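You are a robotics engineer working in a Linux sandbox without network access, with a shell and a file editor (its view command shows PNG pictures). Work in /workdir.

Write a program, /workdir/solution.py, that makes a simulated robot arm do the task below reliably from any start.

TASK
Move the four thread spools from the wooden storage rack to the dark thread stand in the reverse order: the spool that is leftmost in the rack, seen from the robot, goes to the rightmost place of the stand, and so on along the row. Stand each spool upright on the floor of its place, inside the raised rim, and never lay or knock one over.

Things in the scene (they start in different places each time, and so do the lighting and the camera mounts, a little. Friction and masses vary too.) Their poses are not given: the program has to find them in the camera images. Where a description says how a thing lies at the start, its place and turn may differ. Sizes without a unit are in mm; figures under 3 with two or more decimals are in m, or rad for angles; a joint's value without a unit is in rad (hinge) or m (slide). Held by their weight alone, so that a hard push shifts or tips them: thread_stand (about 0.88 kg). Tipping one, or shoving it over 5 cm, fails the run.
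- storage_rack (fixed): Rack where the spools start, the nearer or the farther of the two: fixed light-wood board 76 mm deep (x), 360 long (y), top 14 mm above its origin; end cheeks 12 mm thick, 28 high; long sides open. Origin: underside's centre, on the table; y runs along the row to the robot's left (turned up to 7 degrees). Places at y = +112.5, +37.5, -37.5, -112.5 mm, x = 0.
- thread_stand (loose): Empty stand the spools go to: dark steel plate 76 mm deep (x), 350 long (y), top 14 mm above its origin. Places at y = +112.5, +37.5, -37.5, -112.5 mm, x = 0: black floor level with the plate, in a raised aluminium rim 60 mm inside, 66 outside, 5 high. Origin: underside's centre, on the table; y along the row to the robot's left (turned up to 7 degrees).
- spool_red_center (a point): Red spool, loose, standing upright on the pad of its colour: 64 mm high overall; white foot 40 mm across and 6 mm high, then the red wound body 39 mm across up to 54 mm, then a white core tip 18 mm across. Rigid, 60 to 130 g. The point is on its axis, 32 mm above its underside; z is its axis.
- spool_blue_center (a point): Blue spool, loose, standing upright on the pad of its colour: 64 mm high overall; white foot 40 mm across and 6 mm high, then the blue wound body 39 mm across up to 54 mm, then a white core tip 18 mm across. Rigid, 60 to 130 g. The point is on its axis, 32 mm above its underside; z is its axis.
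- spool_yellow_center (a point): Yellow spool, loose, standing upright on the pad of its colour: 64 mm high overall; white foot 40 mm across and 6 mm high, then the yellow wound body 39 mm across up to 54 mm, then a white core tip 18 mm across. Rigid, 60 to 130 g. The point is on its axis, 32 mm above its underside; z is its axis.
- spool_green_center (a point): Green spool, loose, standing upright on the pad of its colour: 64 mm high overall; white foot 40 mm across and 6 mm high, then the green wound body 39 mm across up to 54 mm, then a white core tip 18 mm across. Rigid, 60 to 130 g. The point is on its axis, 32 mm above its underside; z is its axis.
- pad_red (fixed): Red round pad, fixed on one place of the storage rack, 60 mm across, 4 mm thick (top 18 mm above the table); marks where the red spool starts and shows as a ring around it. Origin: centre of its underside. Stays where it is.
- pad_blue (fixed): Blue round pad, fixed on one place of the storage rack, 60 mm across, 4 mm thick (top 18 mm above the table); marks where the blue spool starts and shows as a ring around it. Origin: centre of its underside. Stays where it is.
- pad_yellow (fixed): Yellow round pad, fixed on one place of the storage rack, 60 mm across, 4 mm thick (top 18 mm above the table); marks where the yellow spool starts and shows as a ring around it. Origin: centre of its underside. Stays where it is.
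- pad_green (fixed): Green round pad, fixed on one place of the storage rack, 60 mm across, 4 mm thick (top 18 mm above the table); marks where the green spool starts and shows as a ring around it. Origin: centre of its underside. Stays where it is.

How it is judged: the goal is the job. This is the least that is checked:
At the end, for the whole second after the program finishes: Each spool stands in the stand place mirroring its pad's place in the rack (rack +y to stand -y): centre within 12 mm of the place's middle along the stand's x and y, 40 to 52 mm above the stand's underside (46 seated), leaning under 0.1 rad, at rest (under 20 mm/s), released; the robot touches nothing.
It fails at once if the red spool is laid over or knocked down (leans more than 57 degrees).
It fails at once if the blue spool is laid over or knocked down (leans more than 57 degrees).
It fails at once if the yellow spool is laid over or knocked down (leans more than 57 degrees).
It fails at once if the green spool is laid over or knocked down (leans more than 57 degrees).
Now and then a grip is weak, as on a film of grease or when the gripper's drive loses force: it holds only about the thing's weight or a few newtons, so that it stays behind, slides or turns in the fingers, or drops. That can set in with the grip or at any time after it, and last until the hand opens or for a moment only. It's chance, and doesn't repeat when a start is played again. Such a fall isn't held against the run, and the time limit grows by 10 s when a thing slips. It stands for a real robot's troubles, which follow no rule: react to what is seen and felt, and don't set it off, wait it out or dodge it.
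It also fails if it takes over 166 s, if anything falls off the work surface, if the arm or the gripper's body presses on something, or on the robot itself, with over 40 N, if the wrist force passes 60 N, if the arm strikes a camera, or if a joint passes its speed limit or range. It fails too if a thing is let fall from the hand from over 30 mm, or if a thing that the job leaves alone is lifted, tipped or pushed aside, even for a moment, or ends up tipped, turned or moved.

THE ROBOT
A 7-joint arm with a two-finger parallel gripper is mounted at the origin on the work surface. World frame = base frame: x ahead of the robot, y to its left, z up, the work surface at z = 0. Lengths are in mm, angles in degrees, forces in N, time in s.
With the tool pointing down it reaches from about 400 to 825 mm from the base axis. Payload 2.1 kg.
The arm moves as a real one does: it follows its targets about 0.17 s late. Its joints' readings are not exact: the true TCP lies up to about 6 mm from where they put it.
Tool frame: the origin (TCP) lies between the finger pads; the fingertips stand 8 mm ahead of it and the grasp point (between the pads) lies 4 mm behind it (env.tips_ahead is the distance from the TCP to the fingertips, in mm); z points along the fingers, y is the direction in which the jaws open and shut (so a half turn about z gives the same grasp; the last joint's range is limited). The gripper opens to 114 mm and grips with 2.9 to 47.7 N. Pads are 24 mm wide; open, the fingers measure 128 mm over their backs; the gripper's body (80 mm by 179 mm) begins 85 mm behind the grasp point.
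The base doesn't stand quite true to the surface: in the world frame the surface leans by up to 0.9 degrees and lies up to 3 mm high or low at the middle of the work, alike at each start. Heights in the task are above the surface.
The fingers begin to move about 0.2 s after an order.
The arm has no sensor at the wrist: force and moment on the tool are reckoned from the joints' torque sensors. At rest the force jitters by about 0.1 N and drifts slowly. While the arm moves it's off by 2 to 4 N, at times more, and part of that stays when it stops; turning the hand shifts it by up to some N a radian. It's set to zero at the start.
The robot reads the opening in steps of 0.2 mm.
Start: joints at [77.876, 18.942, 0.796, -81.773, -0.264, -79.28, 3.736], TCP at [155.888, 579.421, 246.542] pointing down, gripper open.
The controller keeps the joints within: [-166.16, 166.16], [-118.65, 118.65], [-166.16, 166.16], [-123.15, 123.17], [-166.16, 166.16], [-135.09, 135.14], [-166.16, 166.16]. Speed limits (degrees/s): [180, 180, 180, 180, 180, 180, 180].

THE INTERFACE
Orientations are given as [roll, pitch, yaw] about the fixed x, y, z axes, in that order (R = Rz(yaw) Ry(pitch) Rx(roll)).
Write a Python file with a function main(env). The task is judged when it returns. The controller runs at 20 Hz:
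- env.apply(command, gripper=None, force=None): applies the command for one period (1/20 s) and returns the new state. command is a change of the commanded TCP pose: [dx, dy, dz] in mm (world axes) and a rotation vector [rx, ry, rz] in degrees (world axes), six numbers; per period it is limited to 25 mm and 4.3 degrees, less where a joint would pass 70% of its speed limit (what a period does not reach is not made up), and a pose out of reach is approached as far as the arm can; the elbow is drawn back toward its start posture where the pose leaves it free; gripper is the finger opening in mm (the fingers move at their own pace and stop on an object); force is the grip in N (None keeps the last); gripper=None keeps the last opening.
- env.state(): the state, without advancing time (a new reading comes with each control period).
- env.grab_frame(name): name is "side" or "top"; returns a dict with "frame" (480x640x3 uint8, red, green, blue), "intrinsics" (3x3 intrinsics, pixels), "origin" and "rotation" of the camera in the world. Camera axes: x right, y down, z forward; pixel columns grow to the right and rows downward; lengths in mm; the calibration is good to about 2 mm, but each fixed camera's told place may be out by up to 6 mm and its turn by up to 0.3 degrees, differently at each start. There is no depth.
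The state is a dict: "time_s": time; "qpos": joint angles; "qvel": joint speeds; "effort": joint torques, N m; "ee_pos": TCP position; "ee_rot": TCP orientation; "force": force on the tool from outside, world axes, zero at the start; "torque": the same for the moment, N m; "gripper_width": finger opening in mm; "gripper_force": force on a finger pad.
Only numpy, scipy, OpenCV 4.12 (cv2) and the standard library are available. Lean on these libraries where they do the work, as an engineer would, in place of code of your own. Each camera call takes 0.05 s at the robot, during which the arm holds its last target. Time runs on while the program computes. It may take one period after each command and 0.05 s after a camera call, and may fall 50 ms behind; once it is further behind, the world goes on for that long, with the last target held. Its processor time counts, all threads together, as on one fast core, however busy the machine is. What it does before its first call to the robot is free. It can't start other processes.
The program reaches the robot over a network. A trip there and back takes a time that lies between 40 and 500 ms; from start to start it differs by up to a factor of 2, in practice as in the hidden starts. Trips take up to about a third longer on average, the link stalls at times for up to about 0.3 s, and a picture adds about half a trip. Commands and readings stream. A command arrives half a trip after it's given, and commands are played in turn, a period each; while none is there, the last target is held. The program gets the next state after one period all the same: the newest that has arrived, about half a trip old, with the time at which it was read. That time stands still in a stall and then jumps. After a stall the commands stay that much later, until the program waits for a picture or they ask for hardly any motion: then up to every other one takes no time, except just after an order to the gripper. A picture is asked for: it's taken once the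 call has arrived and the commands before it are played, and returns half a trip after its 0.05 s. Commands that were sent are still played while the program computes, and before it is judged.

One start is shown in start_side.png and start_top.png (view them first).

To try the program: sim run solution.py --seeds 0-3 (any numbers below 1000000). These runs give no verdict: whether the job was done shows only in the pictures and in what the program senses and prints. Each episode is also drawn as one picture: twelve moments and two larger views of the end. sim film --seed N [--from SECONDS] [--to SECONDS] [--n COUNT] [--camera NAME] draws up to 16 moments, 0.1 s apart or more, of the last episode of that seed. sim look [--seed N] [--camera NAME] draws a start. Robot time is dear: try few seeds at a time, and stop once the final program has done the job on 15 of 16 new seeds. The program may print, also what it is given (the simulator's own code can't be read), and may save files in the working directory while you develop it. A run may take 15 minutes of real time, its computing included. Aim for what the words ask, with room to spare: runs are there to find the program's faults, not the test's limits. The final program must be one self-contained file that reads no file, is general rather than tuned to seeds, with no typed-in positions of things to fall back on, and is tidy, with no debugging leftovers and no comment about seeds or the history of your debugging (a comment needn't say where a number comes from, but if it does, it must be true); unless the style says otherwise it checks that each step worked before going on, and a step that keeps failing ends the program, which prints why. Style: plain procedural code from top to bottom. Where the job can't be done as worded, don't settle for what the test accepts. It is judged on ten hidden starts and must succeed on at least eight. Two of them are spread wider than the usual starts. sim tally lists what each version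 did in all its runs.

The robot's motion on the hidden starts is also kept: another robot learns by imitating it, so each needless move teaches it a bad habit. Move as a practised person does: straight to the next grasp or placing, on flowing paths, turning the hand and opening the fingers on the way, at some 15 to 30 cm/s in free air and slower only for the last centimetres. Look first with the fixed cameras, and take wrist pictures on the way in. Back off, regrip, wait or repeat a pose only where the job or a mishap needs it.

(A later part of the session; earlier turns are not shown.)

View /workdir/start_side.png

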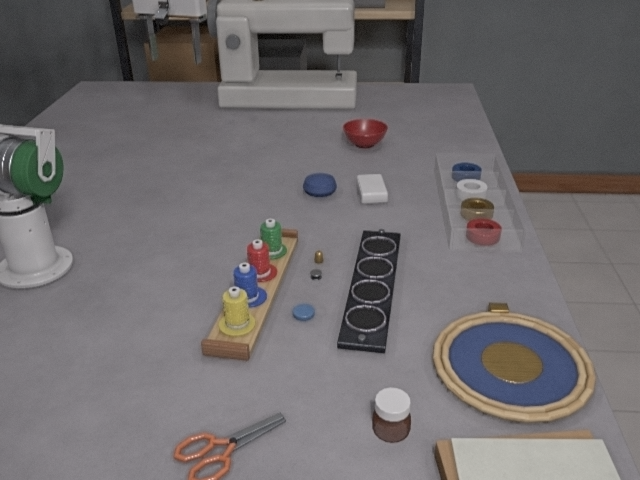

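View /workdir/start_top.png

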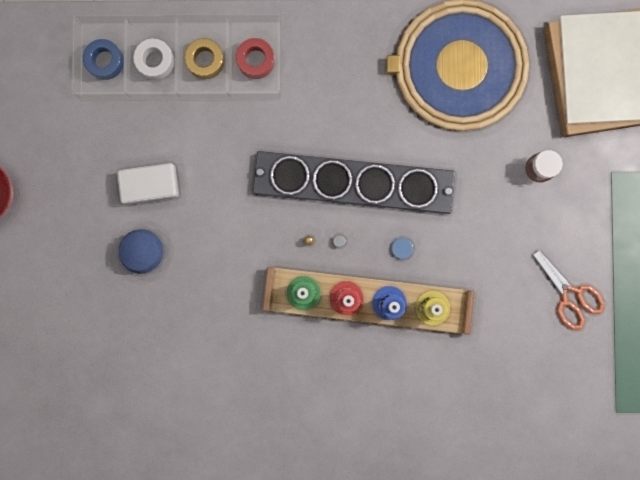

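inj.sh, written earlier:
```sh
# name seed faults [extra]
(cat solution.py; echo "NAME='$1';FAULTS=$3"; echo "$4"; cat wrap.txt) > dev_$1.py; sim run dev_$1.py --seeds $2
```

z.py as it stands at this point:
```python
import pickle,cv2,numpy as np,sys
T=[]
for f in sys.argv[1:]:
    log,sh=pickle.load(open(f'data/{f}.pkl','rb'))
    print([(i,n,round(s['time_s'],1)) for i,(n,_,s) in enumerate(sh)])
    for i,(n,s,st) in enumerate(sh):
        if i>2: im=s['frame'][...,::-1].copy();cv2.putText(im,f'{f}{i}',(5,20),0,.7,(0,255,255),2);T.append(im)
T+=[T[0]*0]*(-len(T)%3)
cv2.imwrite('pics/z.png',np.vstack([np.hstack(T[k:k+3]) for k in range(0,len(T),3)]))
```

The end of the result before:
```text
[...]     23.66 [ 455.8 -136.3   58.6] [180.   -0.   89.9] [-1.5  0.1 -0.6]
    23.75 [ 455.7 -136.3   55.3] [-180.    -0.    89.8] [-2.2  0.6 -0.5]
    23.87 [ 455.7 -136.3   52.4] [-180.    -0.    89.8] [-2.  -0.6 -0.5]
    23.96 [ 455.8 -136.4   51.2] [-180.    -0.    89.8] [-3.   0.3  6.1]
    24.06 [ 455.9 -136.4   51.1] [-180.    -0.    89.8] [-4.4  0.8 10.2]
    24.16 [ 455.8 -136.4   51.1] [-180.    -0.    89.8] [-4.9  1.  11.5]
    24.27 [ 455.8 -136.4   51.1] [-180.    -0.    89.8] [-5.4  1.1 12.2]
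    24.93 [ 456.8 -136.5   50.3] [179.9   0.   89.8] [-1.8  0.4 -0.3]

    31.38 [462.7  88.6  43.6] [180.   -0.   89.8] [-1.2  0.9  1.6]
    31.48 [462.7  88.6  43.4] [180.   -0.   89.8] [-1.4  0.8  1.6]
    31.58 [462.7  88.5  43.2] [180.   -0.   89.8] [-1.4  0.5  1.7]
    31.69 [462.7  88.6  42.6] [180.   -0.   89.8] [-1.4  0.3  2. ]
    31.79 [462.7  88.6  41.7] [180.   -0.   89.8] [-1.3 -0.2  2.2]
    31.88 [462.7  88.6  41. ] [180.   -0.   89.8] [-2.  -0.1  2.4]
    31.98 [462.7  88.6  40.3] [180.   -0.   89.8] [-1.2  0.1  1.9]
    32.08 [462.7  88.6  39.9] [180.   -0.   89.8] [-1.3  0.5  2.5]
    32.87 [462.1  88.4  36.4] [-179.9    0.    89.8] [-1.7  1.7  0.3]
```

```bash
cd /workdir; sim run solution.py --seeds 200-207
```

```text
seed 200: ran (34.32 s, 0.7 s of it while the program computed)
  peaks (forces smoothed over 0.04 s; joint_speed as a share of its limit): {'wrist_N': 14.09, 'joint_speed': 0.26}
  printed:
    All four spools stand in their places; mm off the middle: blue 1.5, red 1.9, yellow 2.0, green 2.7
seed 201: ran (34.55 s, 0.83 s of it while the program computed)
  peaks (forces smoothed over 0.04 s; joint_speed as a share of its limit): {'wrist_N': 13.64, 'joint_speed': 0.28}
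  printed:
    All four spools stand in their places; mm off the middle: red 0.9, yellow 1.9, blue 1.0, green 2.7
seed 202: ran (32.77 s, 0.5 s of it while the program computed)
  peaks (forces smoothed over 0.04 s; joint_speed as a share of its limit): {'wrist_N': 15.21, 'joint_speed': 0.26}
  printed:
    All four spools stand in their places; mm off the middle: yellow 1.8, green 1.7, red 1.9, blue 2.3
seed 203: ran (40.78 s, 0.71 s of it while the program computed)
  peaks (forces smoothed over 0.04 s; joint_speed as a share of its limit): {'wrist_N': 17.47, 'joint_speed': 0.24}
  printed:
    blue: slipped on the way
    All four spools stand in their places; mm off the middle: yellow 1.4, red 2.1, green 3.0, blue 3.0
seed 204: ran (34.58 s, 0.38 s of it while the program computed)
  peaks (forces smoothed over 0.04 s; joint_speed as a share of its limit): {'wrist_N': 15.82, 'joint_speed': 0.25}
  printed:
    All four spools stand in their places; mm off the middle: green 2.7, yellow 1.5, red 3.2, blue 1.5
seed 205: ran (39.16 s, 0.44 s of it while the program computed)
  peaks (forces smoothed over 0.04 s; joint_speed as a share of its limit): {'wrist_N': 12.66, 'joint_speed': 0.26}
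  printed:
    red: slipped on the way
    red: slipped on the way
    All four spools stand in their places; mm off the middle: red 1.3, blue 1.3, yellow 2.1, green 1.6
seed 206: ran (34.05 s, 0.57 s of it while the program computed)
  peaks (forces smoothed over 0.04 s; joint_speed as a share of its limit): {'wrist_N': 13.64, 'joint_speed': 0.29}
  printed:
    All four spools stand in their places; mm off the middle: blue 1.5, red 1.8, yellow 1.8, green 3.0
seed 207: ran (31.69 s, 0.33 s of it while the program computed)
  peaks (forces smoothed over 0.04 s; joint_speed as a share of its limit): {'wrist_N': 13.8, 'joint_speed': 0.26}
  printed:
    All four spools stand in their places; mm off the middle: yellow 1.5, green 2.1, blue 1.3, red 2.9
seed 200 drawn, picture: /workdir/pics/film_34_200.png
seed 201 drawn, picture: /workdir/pics/film_34_201.png
seed 202 drawn, picture: /workdir/pics/film_34_202.png
seed 203 drawn, picture: /workdir/pics/film_34_203.png
seed 204 drawn, picture: /workdir/pics/film_34_204.png
seed 205 drawn, picture: /workdir/pics/film_34_205.png
seed 206 drawn, picture: /workdir/pics/film_34_206.png
seed 207 drawn, picture: /workdir/pics/film_34_207.png
8 run
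```

View /workdir/pics/film_34_205.png

```bash
cd /workdir; sim run solution.py --seeds 208-215
```

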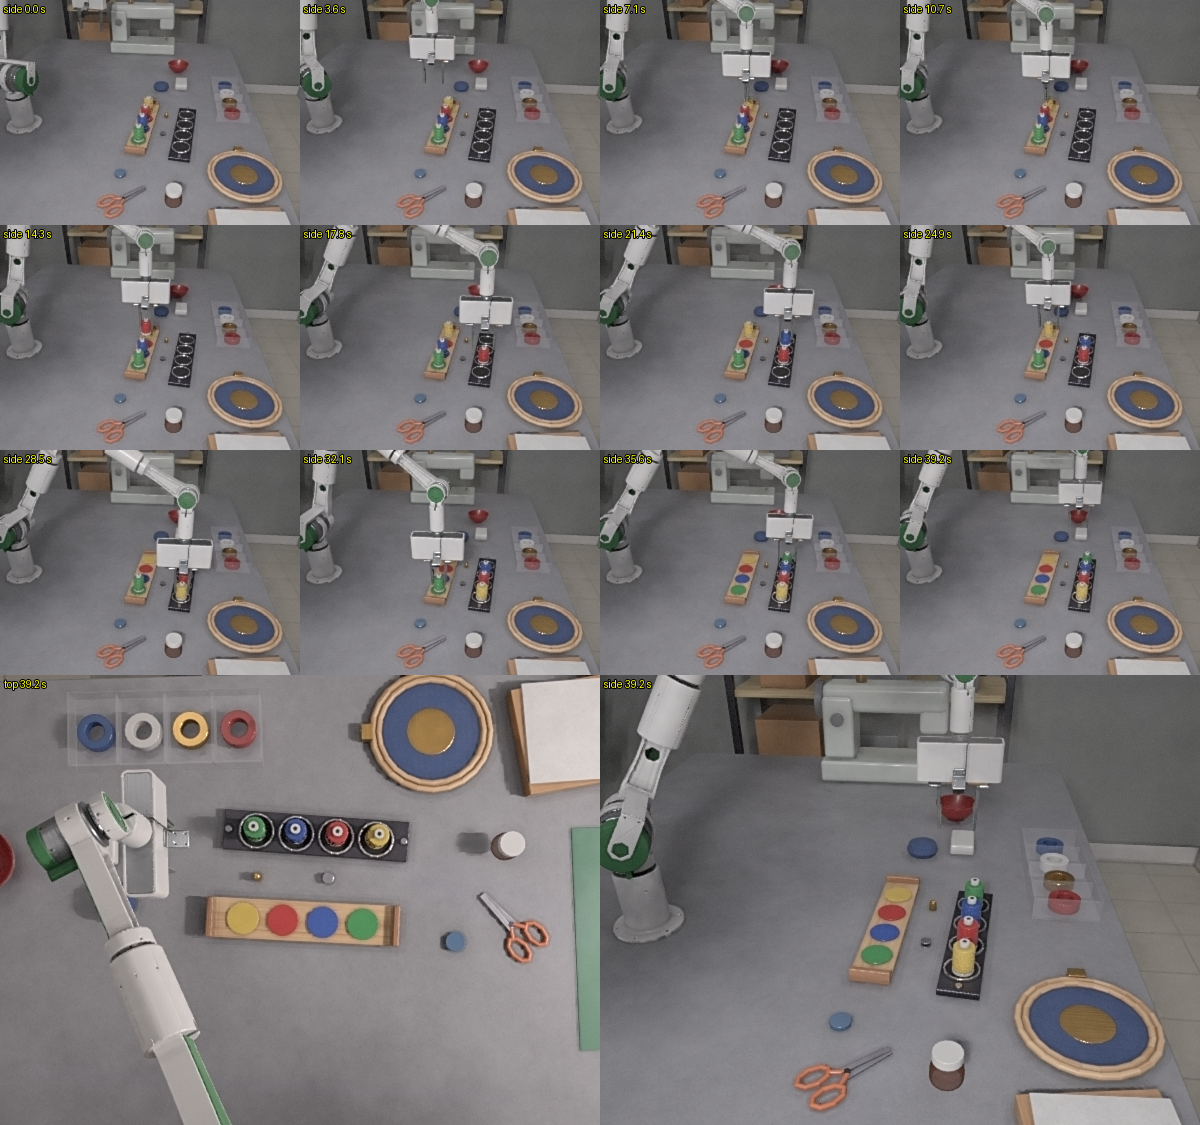

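```text
seed 208: ran (35.22 s, 0.56 s of it while the program computed)
  peaks (forces smoothed over 0.04 s; joint_speed as a share of its limit): {'wrist_N': 14.71, 'joint_speed': 0.26}
  printed:
    All four spools stand in their places; mm off the middle: red 1.5, yellow 2.1, green 1.4, blue 2.6
seed 209: ran (34.73 s, 0.49 s of it while the program computed)
  peaks (forces smoothed over 0.04 s; joint_speed as a share of its limit): {'wrist_N': 15.76, 'joint_speed': 0.23}
  printed:
    All four spools stand in their places; mm off the middle: blue 1.8, yellow 1.4, green 1.8, red 1.2
seed 210: ran (32.29 s, 0.4 s of it while the program computed)
  peaks (forces smoothed over 0.04 s; joint_speed as a share of its limit): {'wrist_N': 15.86, 'joint_speed': 0.24}
  printed:
    All four spools stand in their places; mm off the middle: blue 2.6, green 1.0, yellow 2.4, red 1.2
seed 211: ran (33.14 s, 0.49 s of it while the program computed)
  peaks (forces smoothed over 0.04 s; joint_speed as a share of its limit): {'wrist_N': 16.64, 'joint_speed': 0.26}
  printed:
    All four spools stand in their places; mm off the middle: blue 1.5, green 2.5, red 1.6, yellow 3.4
seed 212: ran (33.14 s, 0.54 s of it while the program computed)
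  peaks (forces smoothed over 0.04 s; joint_speed as a share of its limit): {'wrist_N': 32.18, 'joint_speed': 0.23}
  printed:
    All four spools stand in their places; mm off the middle: yellow 1.4, red 1.2, blue 1.5, green 0.6
seed 213: ran (34.5 s, 0.42 s of it while the program computed)
  peaks (forces smoothed over 0.04 s; joint_speed as a share of its limit): {'wrist_N': 13.43, 'joint_speed': 0.23}
  printed:
    All four spools stand in their places; mm off the middle: red 2.6, blue 1.8, yellow 2.2, green 2.9
seed 214: ran (37.15 s, 0.49 s of it while the program computed)
  peaks (forces smoothed over 0.04 s; joint_speed as a share of its limit): {'wrist_N': 12.66, 'joint_speed': 0.26}
  printed:
    red: slipped on the way
    All four spools stand in their places; mm off the middle: yellow 1.4, red 2.5, blue 0.9, green 3.2
seed 215: ran (34.28 s, 0.51 s of it while the program computed)
  peaks (forces smoothed over 0.04 s; joint_speed as a share of its limit): {'wrist_N': 14.39, 'joint_speed': 0.29}
  printed:
    All four spools stand in their places; mm off the middle: yellow 0.8, blue 1.1, red 1.1, green 2.2
seed 208 drawn, picture: /workdir/pics/film_42_208.png
seed 209 drawn, picture: /workdir/pics/film_42_209.png
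seed 210 drawn, picture: /workdir/pics/film_42_210.png
seed 211 drawn, picture: /workdir/pics/film_42_211.png
seed 212 drawn, picture: /workdir/pics/film_42_212.png
seed 213 drawn, picture: /workdir/pics/film_42_213.png
seed 214 drawn, picture: /workdir/pics/film_42_214.png
seed 215 drawn, picture: /workdir/pics/film_42_215.png
8 run
```

```bash
cd /workdir; python3 - <<'E'
import cv2,glob,numpy as np
T=[]
for s in range(200,216):
    im=cv2.imread(glob.glob(f'pics/film_*_{s}.png')[0])[755:1035,60:540].copy();cv2.putText(im,str(s),(5,20),0,.7,(0,255,255),2);T.append(im)
cv2.imwrite('pics/z.png',np.vstack([np.hstack(T[k:k+4]) for k in range(0,16,4)]))
E
sim film --seed 203 --from 23 --to 35 --n 16 --camera side; sim film --seed 214 --from 11 --to 20 --n 16 --camera side; sim tally | tail -15; python3 -m pyflakes solution.py 2>&1 | head; awk 'length>120' solution.py
```

View /workdir/pics/z.png

View /workdir/pics/film_42_212.png

```text
picture: /workdir/pics/part_2_203.png
picture: /workdir/pics/part_3_214.png
versions 1-2: 7 runs
version 3, dev.py: 4 runs, on seeds 1-4; peak wrist force 24 N, highest fall 0 mm, largest shift of a thing to be left alone 0 mm
version 4, dev_a.py: 1 runs, on seeds 1; peak wrist force 20 N, highest fall 73 mm, largest shift of a thing to be left alone 0 mm
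version 5, dev_b.py: 1 runs, on seeds 5; peak wrist force 4 N, highest fall 46 mm, largest shift of a thing to be left alone 16 mm
version 6, dev_a.py: 1 runs, on seeds 1; peak wrist force 20 N, highest fall 75 mm, largest shift of a thing to be left alone 0 mm
version 7, dev_b.py: 1 runs, on seeds 5; peak wrist force 20 N, highest fall 54 mm, largest shift of a thing to be left alone 45 mm
version 8, dev_c.py: 1 runs, on seeds 2; peak wrist force 34 N, highest fall 38 mm, largest shift of a thing to be left alone 0 mm
version 9, dev_c.py: 1 runs, on seeds 2; peak wrist force 27 N, highest fall 83 mm, largest shift of a thing to be left alone 9 mm
version 10, solution.py: 6 runs, on seeds 100-105; peak wrist force 34 N, highest fall 0 mm, largest shift of a thing to be left alone 0 mm
version 11, dev_d.py: 1 runs, on seeds 101; peak wrist force 19 N, highest fall 0 mm, largest shift of a thing to be left alone 0 mm
version 12, dev_e.py: 1 runs, on seeds 103; peak wrist force 19 N, highest fall 0 mm, largest shift of a thing to be left alone 0 mm
version 13, dev_d.py: 1 runs, on seeds 101; peak wrist force 15 N, highest fall 0 mm, largest shift of a thing to be left alone 0 mm
version 14, solution.py as it stands: 16 runs, on seeds 200-215; peak wrist force 32 N, highest fall 0 mm, largest shift of a thing to be left alone 0 mm
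```

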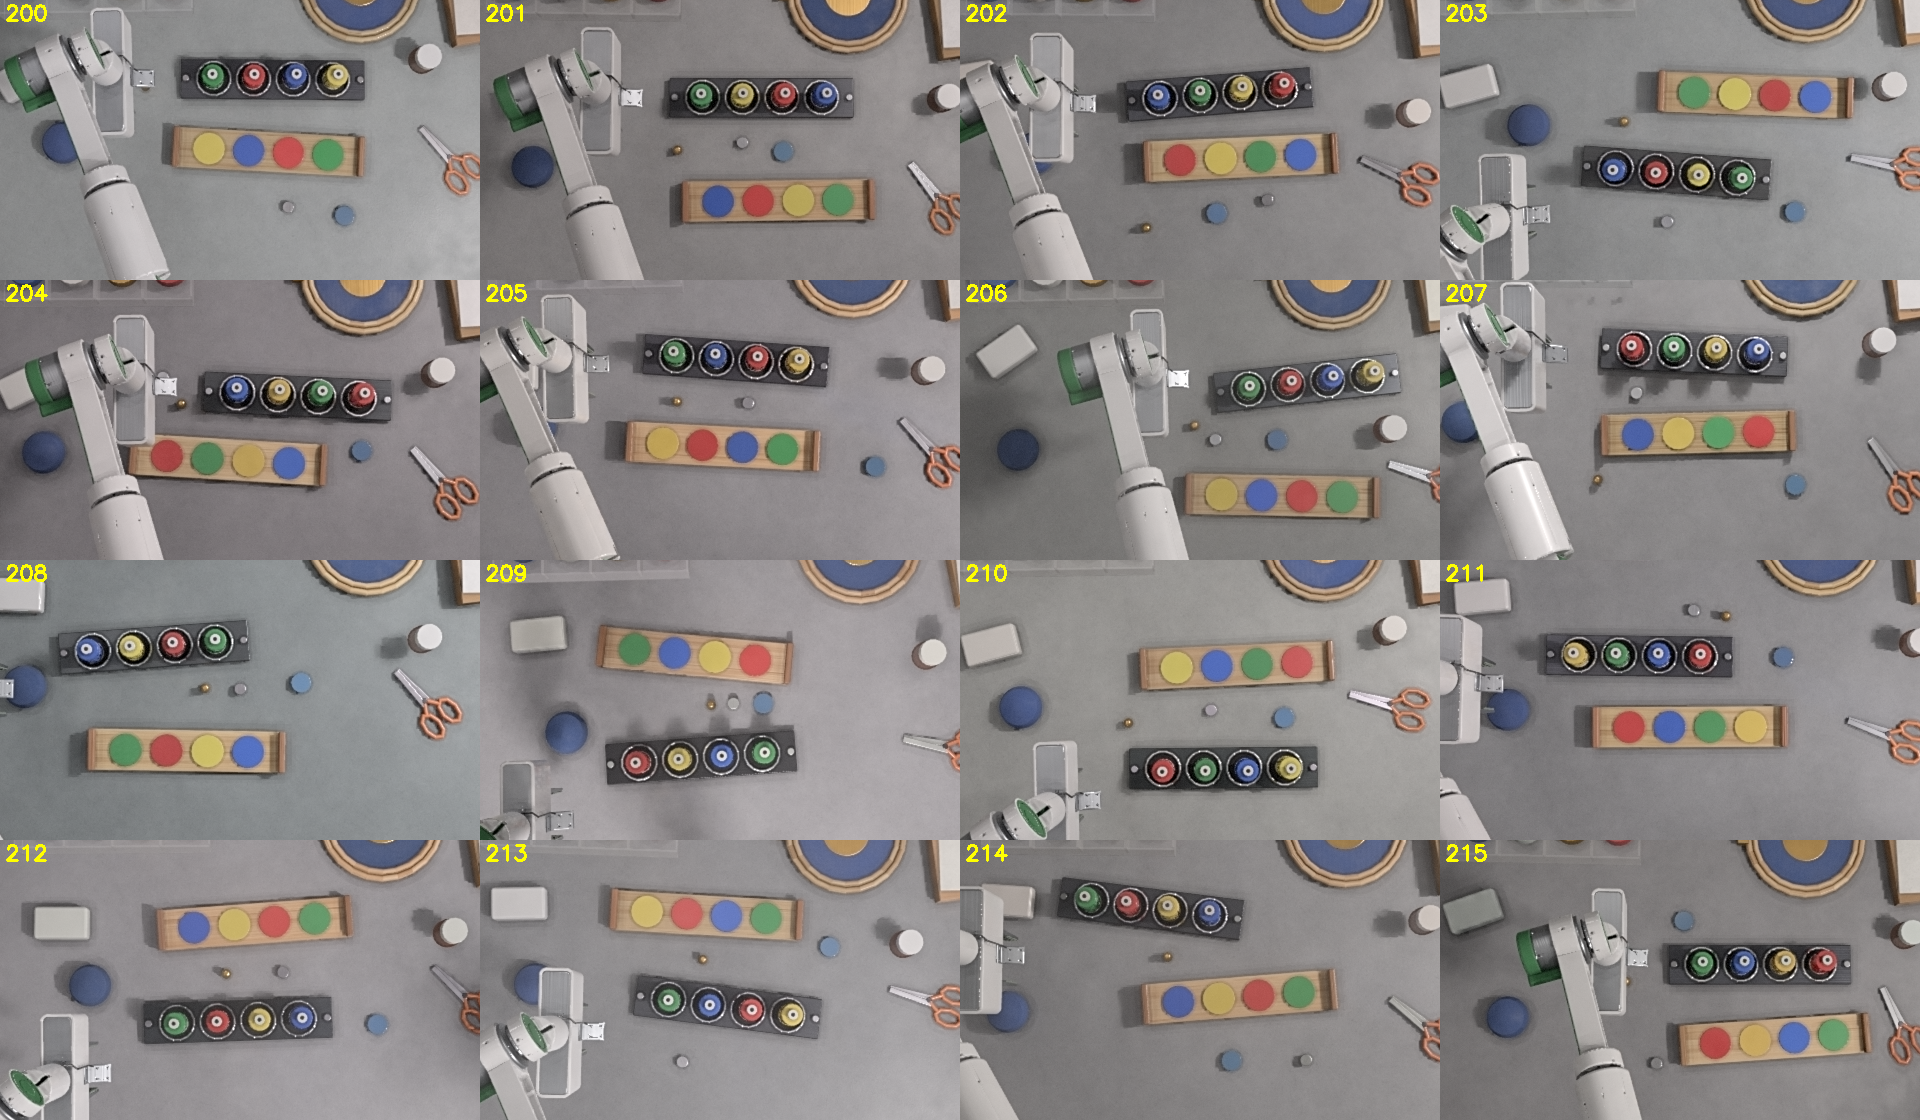

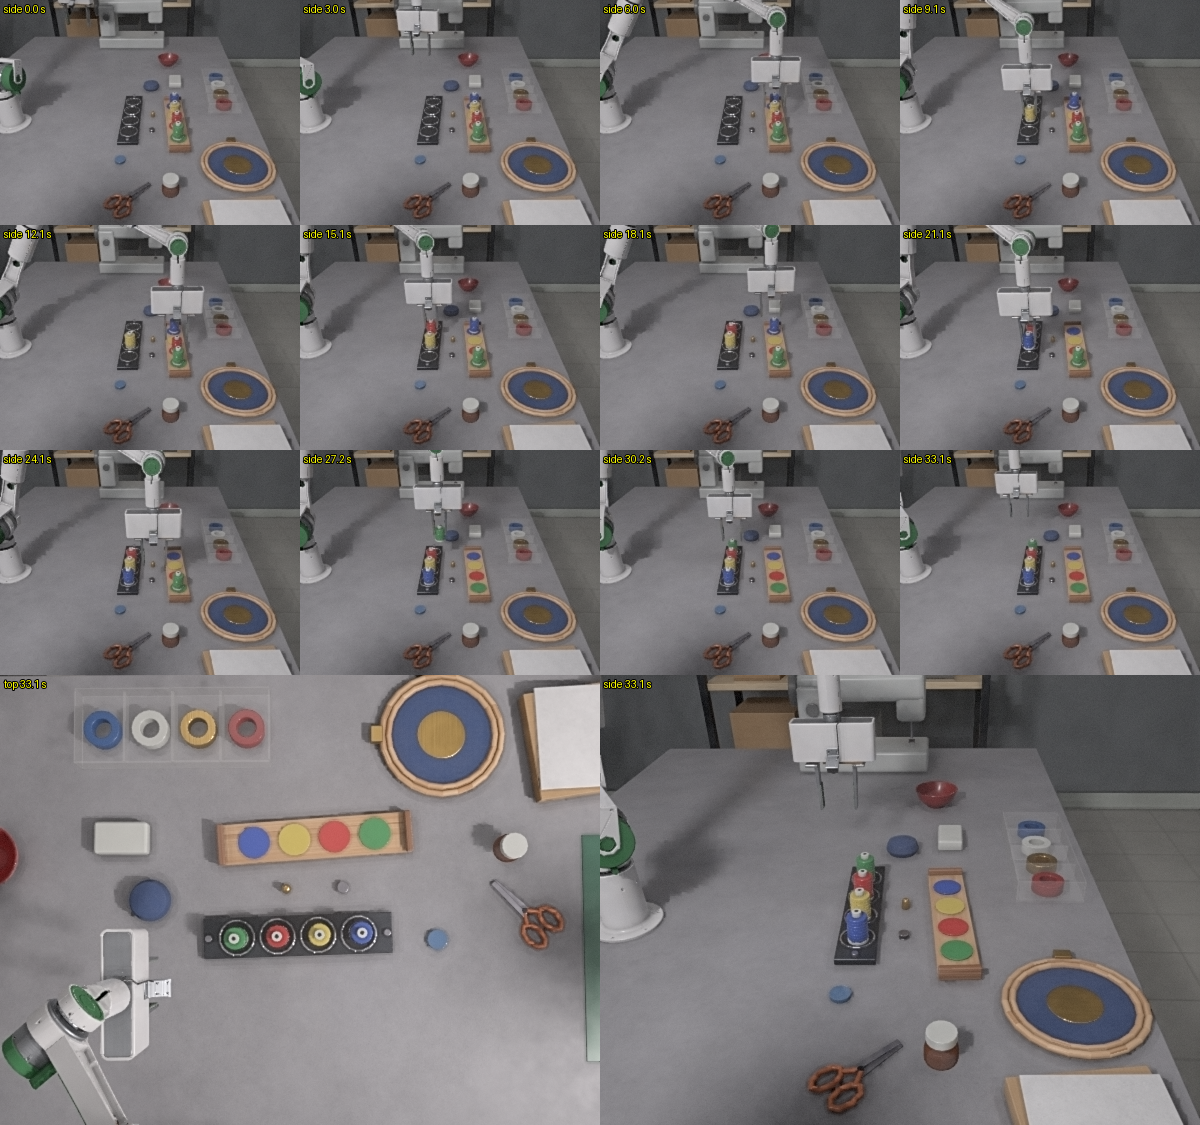

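View /workdir/pics/part_2_203.png

View /workdir/pics/part_3_214.png

```bash
cd /workdir; mkdir -p dev; mv an*.py ed*.py dev*.py cap.py probe.py per.py hand*.py mont.py z.py inj.sh wrap.txt data dev/; rm -rf __pycache__; ls; sed -n 1,48p solution.py
```

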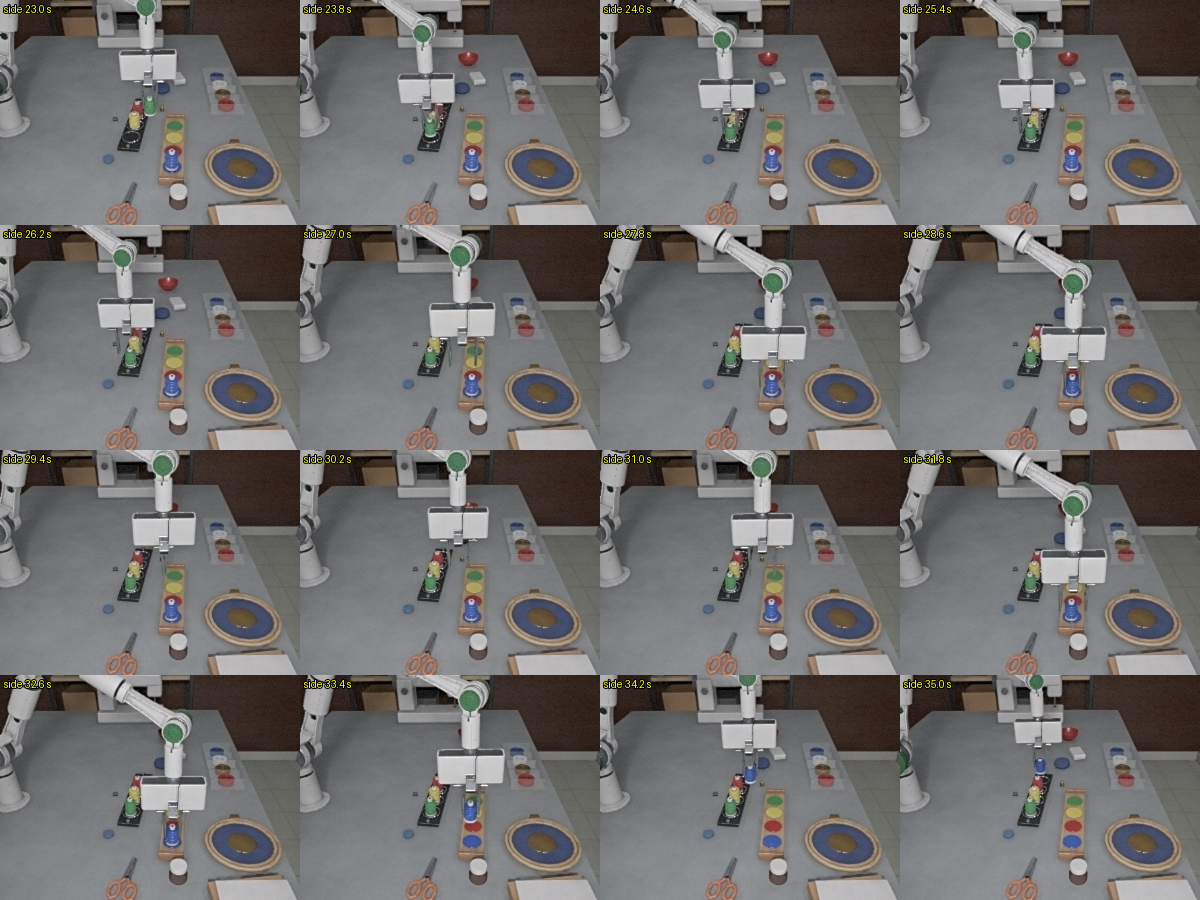

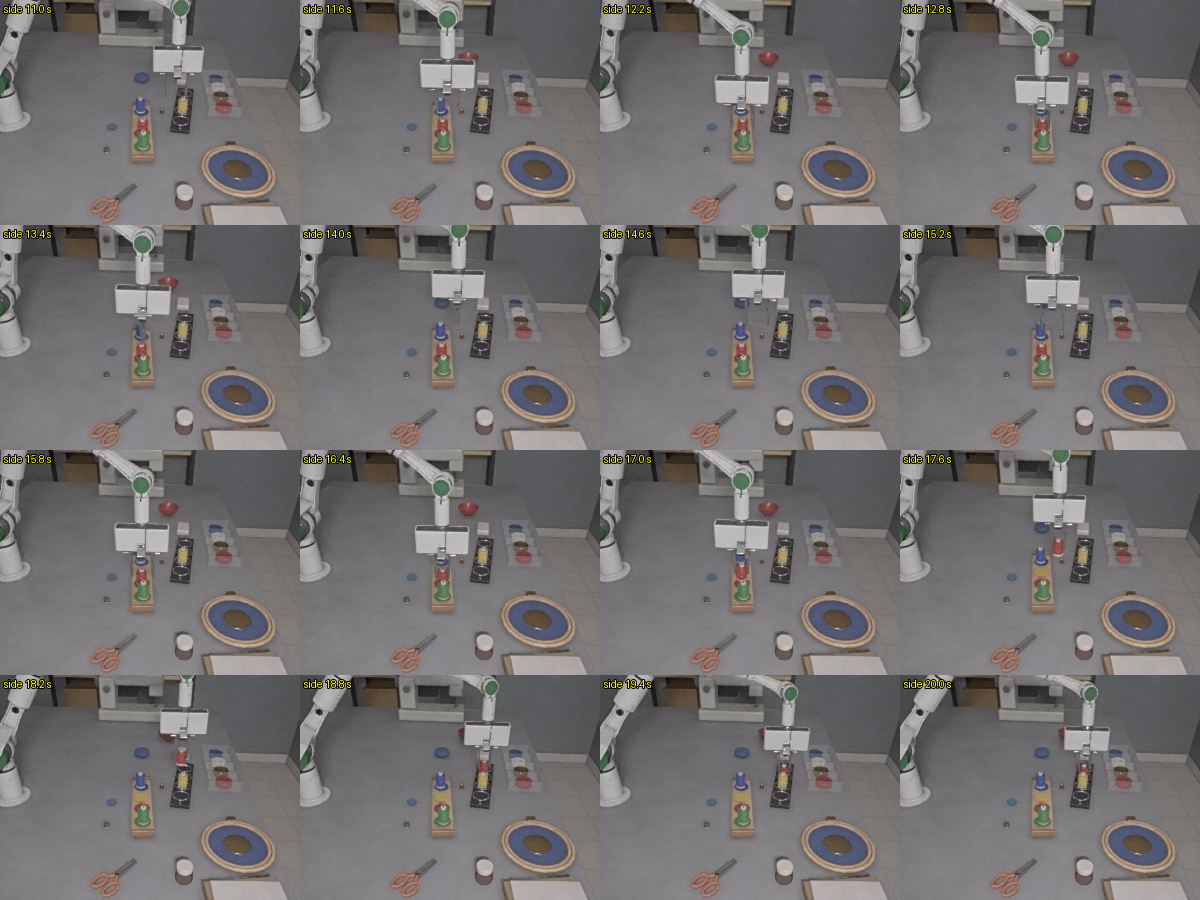

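```text
dev
pics
solution.py
start_side.png
start_top.png
"""Move four thread spools from the rack to the stand, in reverse order.

Things are located with the top camera. The same camera measures where the hand
really is, which cancels the errors of its calibration and of the joint readings.
Each step is checked by feel and with the side camera; a spool that slips is found
again, stood up if need be, and carried on. Lengths in mm, angles in degrees.
"""
import cv2
import numpy as np
from scipy.spatial.transform import Rotation

cv2.setNumThreads(1)

# Colours as (middle hue, hue tolerance, least saturation) on OpenCV's scales.
COLOURS = {"red": (177, 10, 70), "yellow": (28, 9, 70), "green": (65, 18, 45), "blue": (112, 14, 60)}
PLACES = np.array([112.5, 37.5, -37.5, -112.5])
SPOOL_HEIGHT, SPOOL_WIDTH, FOOT_TOP, BODY_TOP, TIP_WIDTH = 64.0, 39.0, 6.0, 54.0, 18.0
PAD_TOP, PLATE_TOP, RIM_TOP = 18.0, 14.0, 19.0

# The part of the work surface that is searched, and the surface's lean as felt by the arm.
AREA_CORNER, AREA_SIZE = np.array([200.0, -470.0]), np.array([660.0, 970.0])
AREA_MIDDLE = AREA_CORNER + AREA_SIZE / 2
SURFACE_SLOPE = np.array([-0.002, -0.009])

# The grey panel on the back of the gripper: half sizes, corner radius, distance from the TCP.
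PANEL_HALF, PANEL_CORNER, PANEL_BEHIND = np.array([19.5, 85.6]), 8.0, 193.0
# How far a spool in the fingers ends up from where the panel puts it, measured on placed spools.
FINGER_SHIFT = np.array([2.0, 0.0])

# Grasping.
GRIP_HEIGHT = 35.0      # TCP above the spool's underside: over its centre of mass
TIP_GRIP_HEIGHT = 71.0  # the same when the fingers only have the core tip
OPENING, GRIP_FORCE = 70.0, 15.0
ACROSS_ROWS = 90.0      # yaw at which the jaws open along x, clear of the neighbours
RIGHTING_LEAN = 72.0    # enough for a lying spool to settle on its foot
MAX_TRIES = 6

# Moving.
TRAVEL_Z = 112.0        # the fingertips clear standing spools
CARRY_Z = 135.0         # a held spool clears standing spools
PERIOD, SPEED, ACCELERATION, TURN_SPEED = 0.05, 280.0, 700.0, 70.0
LANDING_HEIGHT, LANDING_SPEED, TOUCH_DEPTH = 20.0, 38.0, 8.0
INNER_REACH, OUTER_REACH, WRIST_BEHIND = 415.0, 820.0, 400.0
YAW_RANGE = 158.0       # to either side of the arm's bearing


class Failure(Exception):
    """The job cannot go on."""
```

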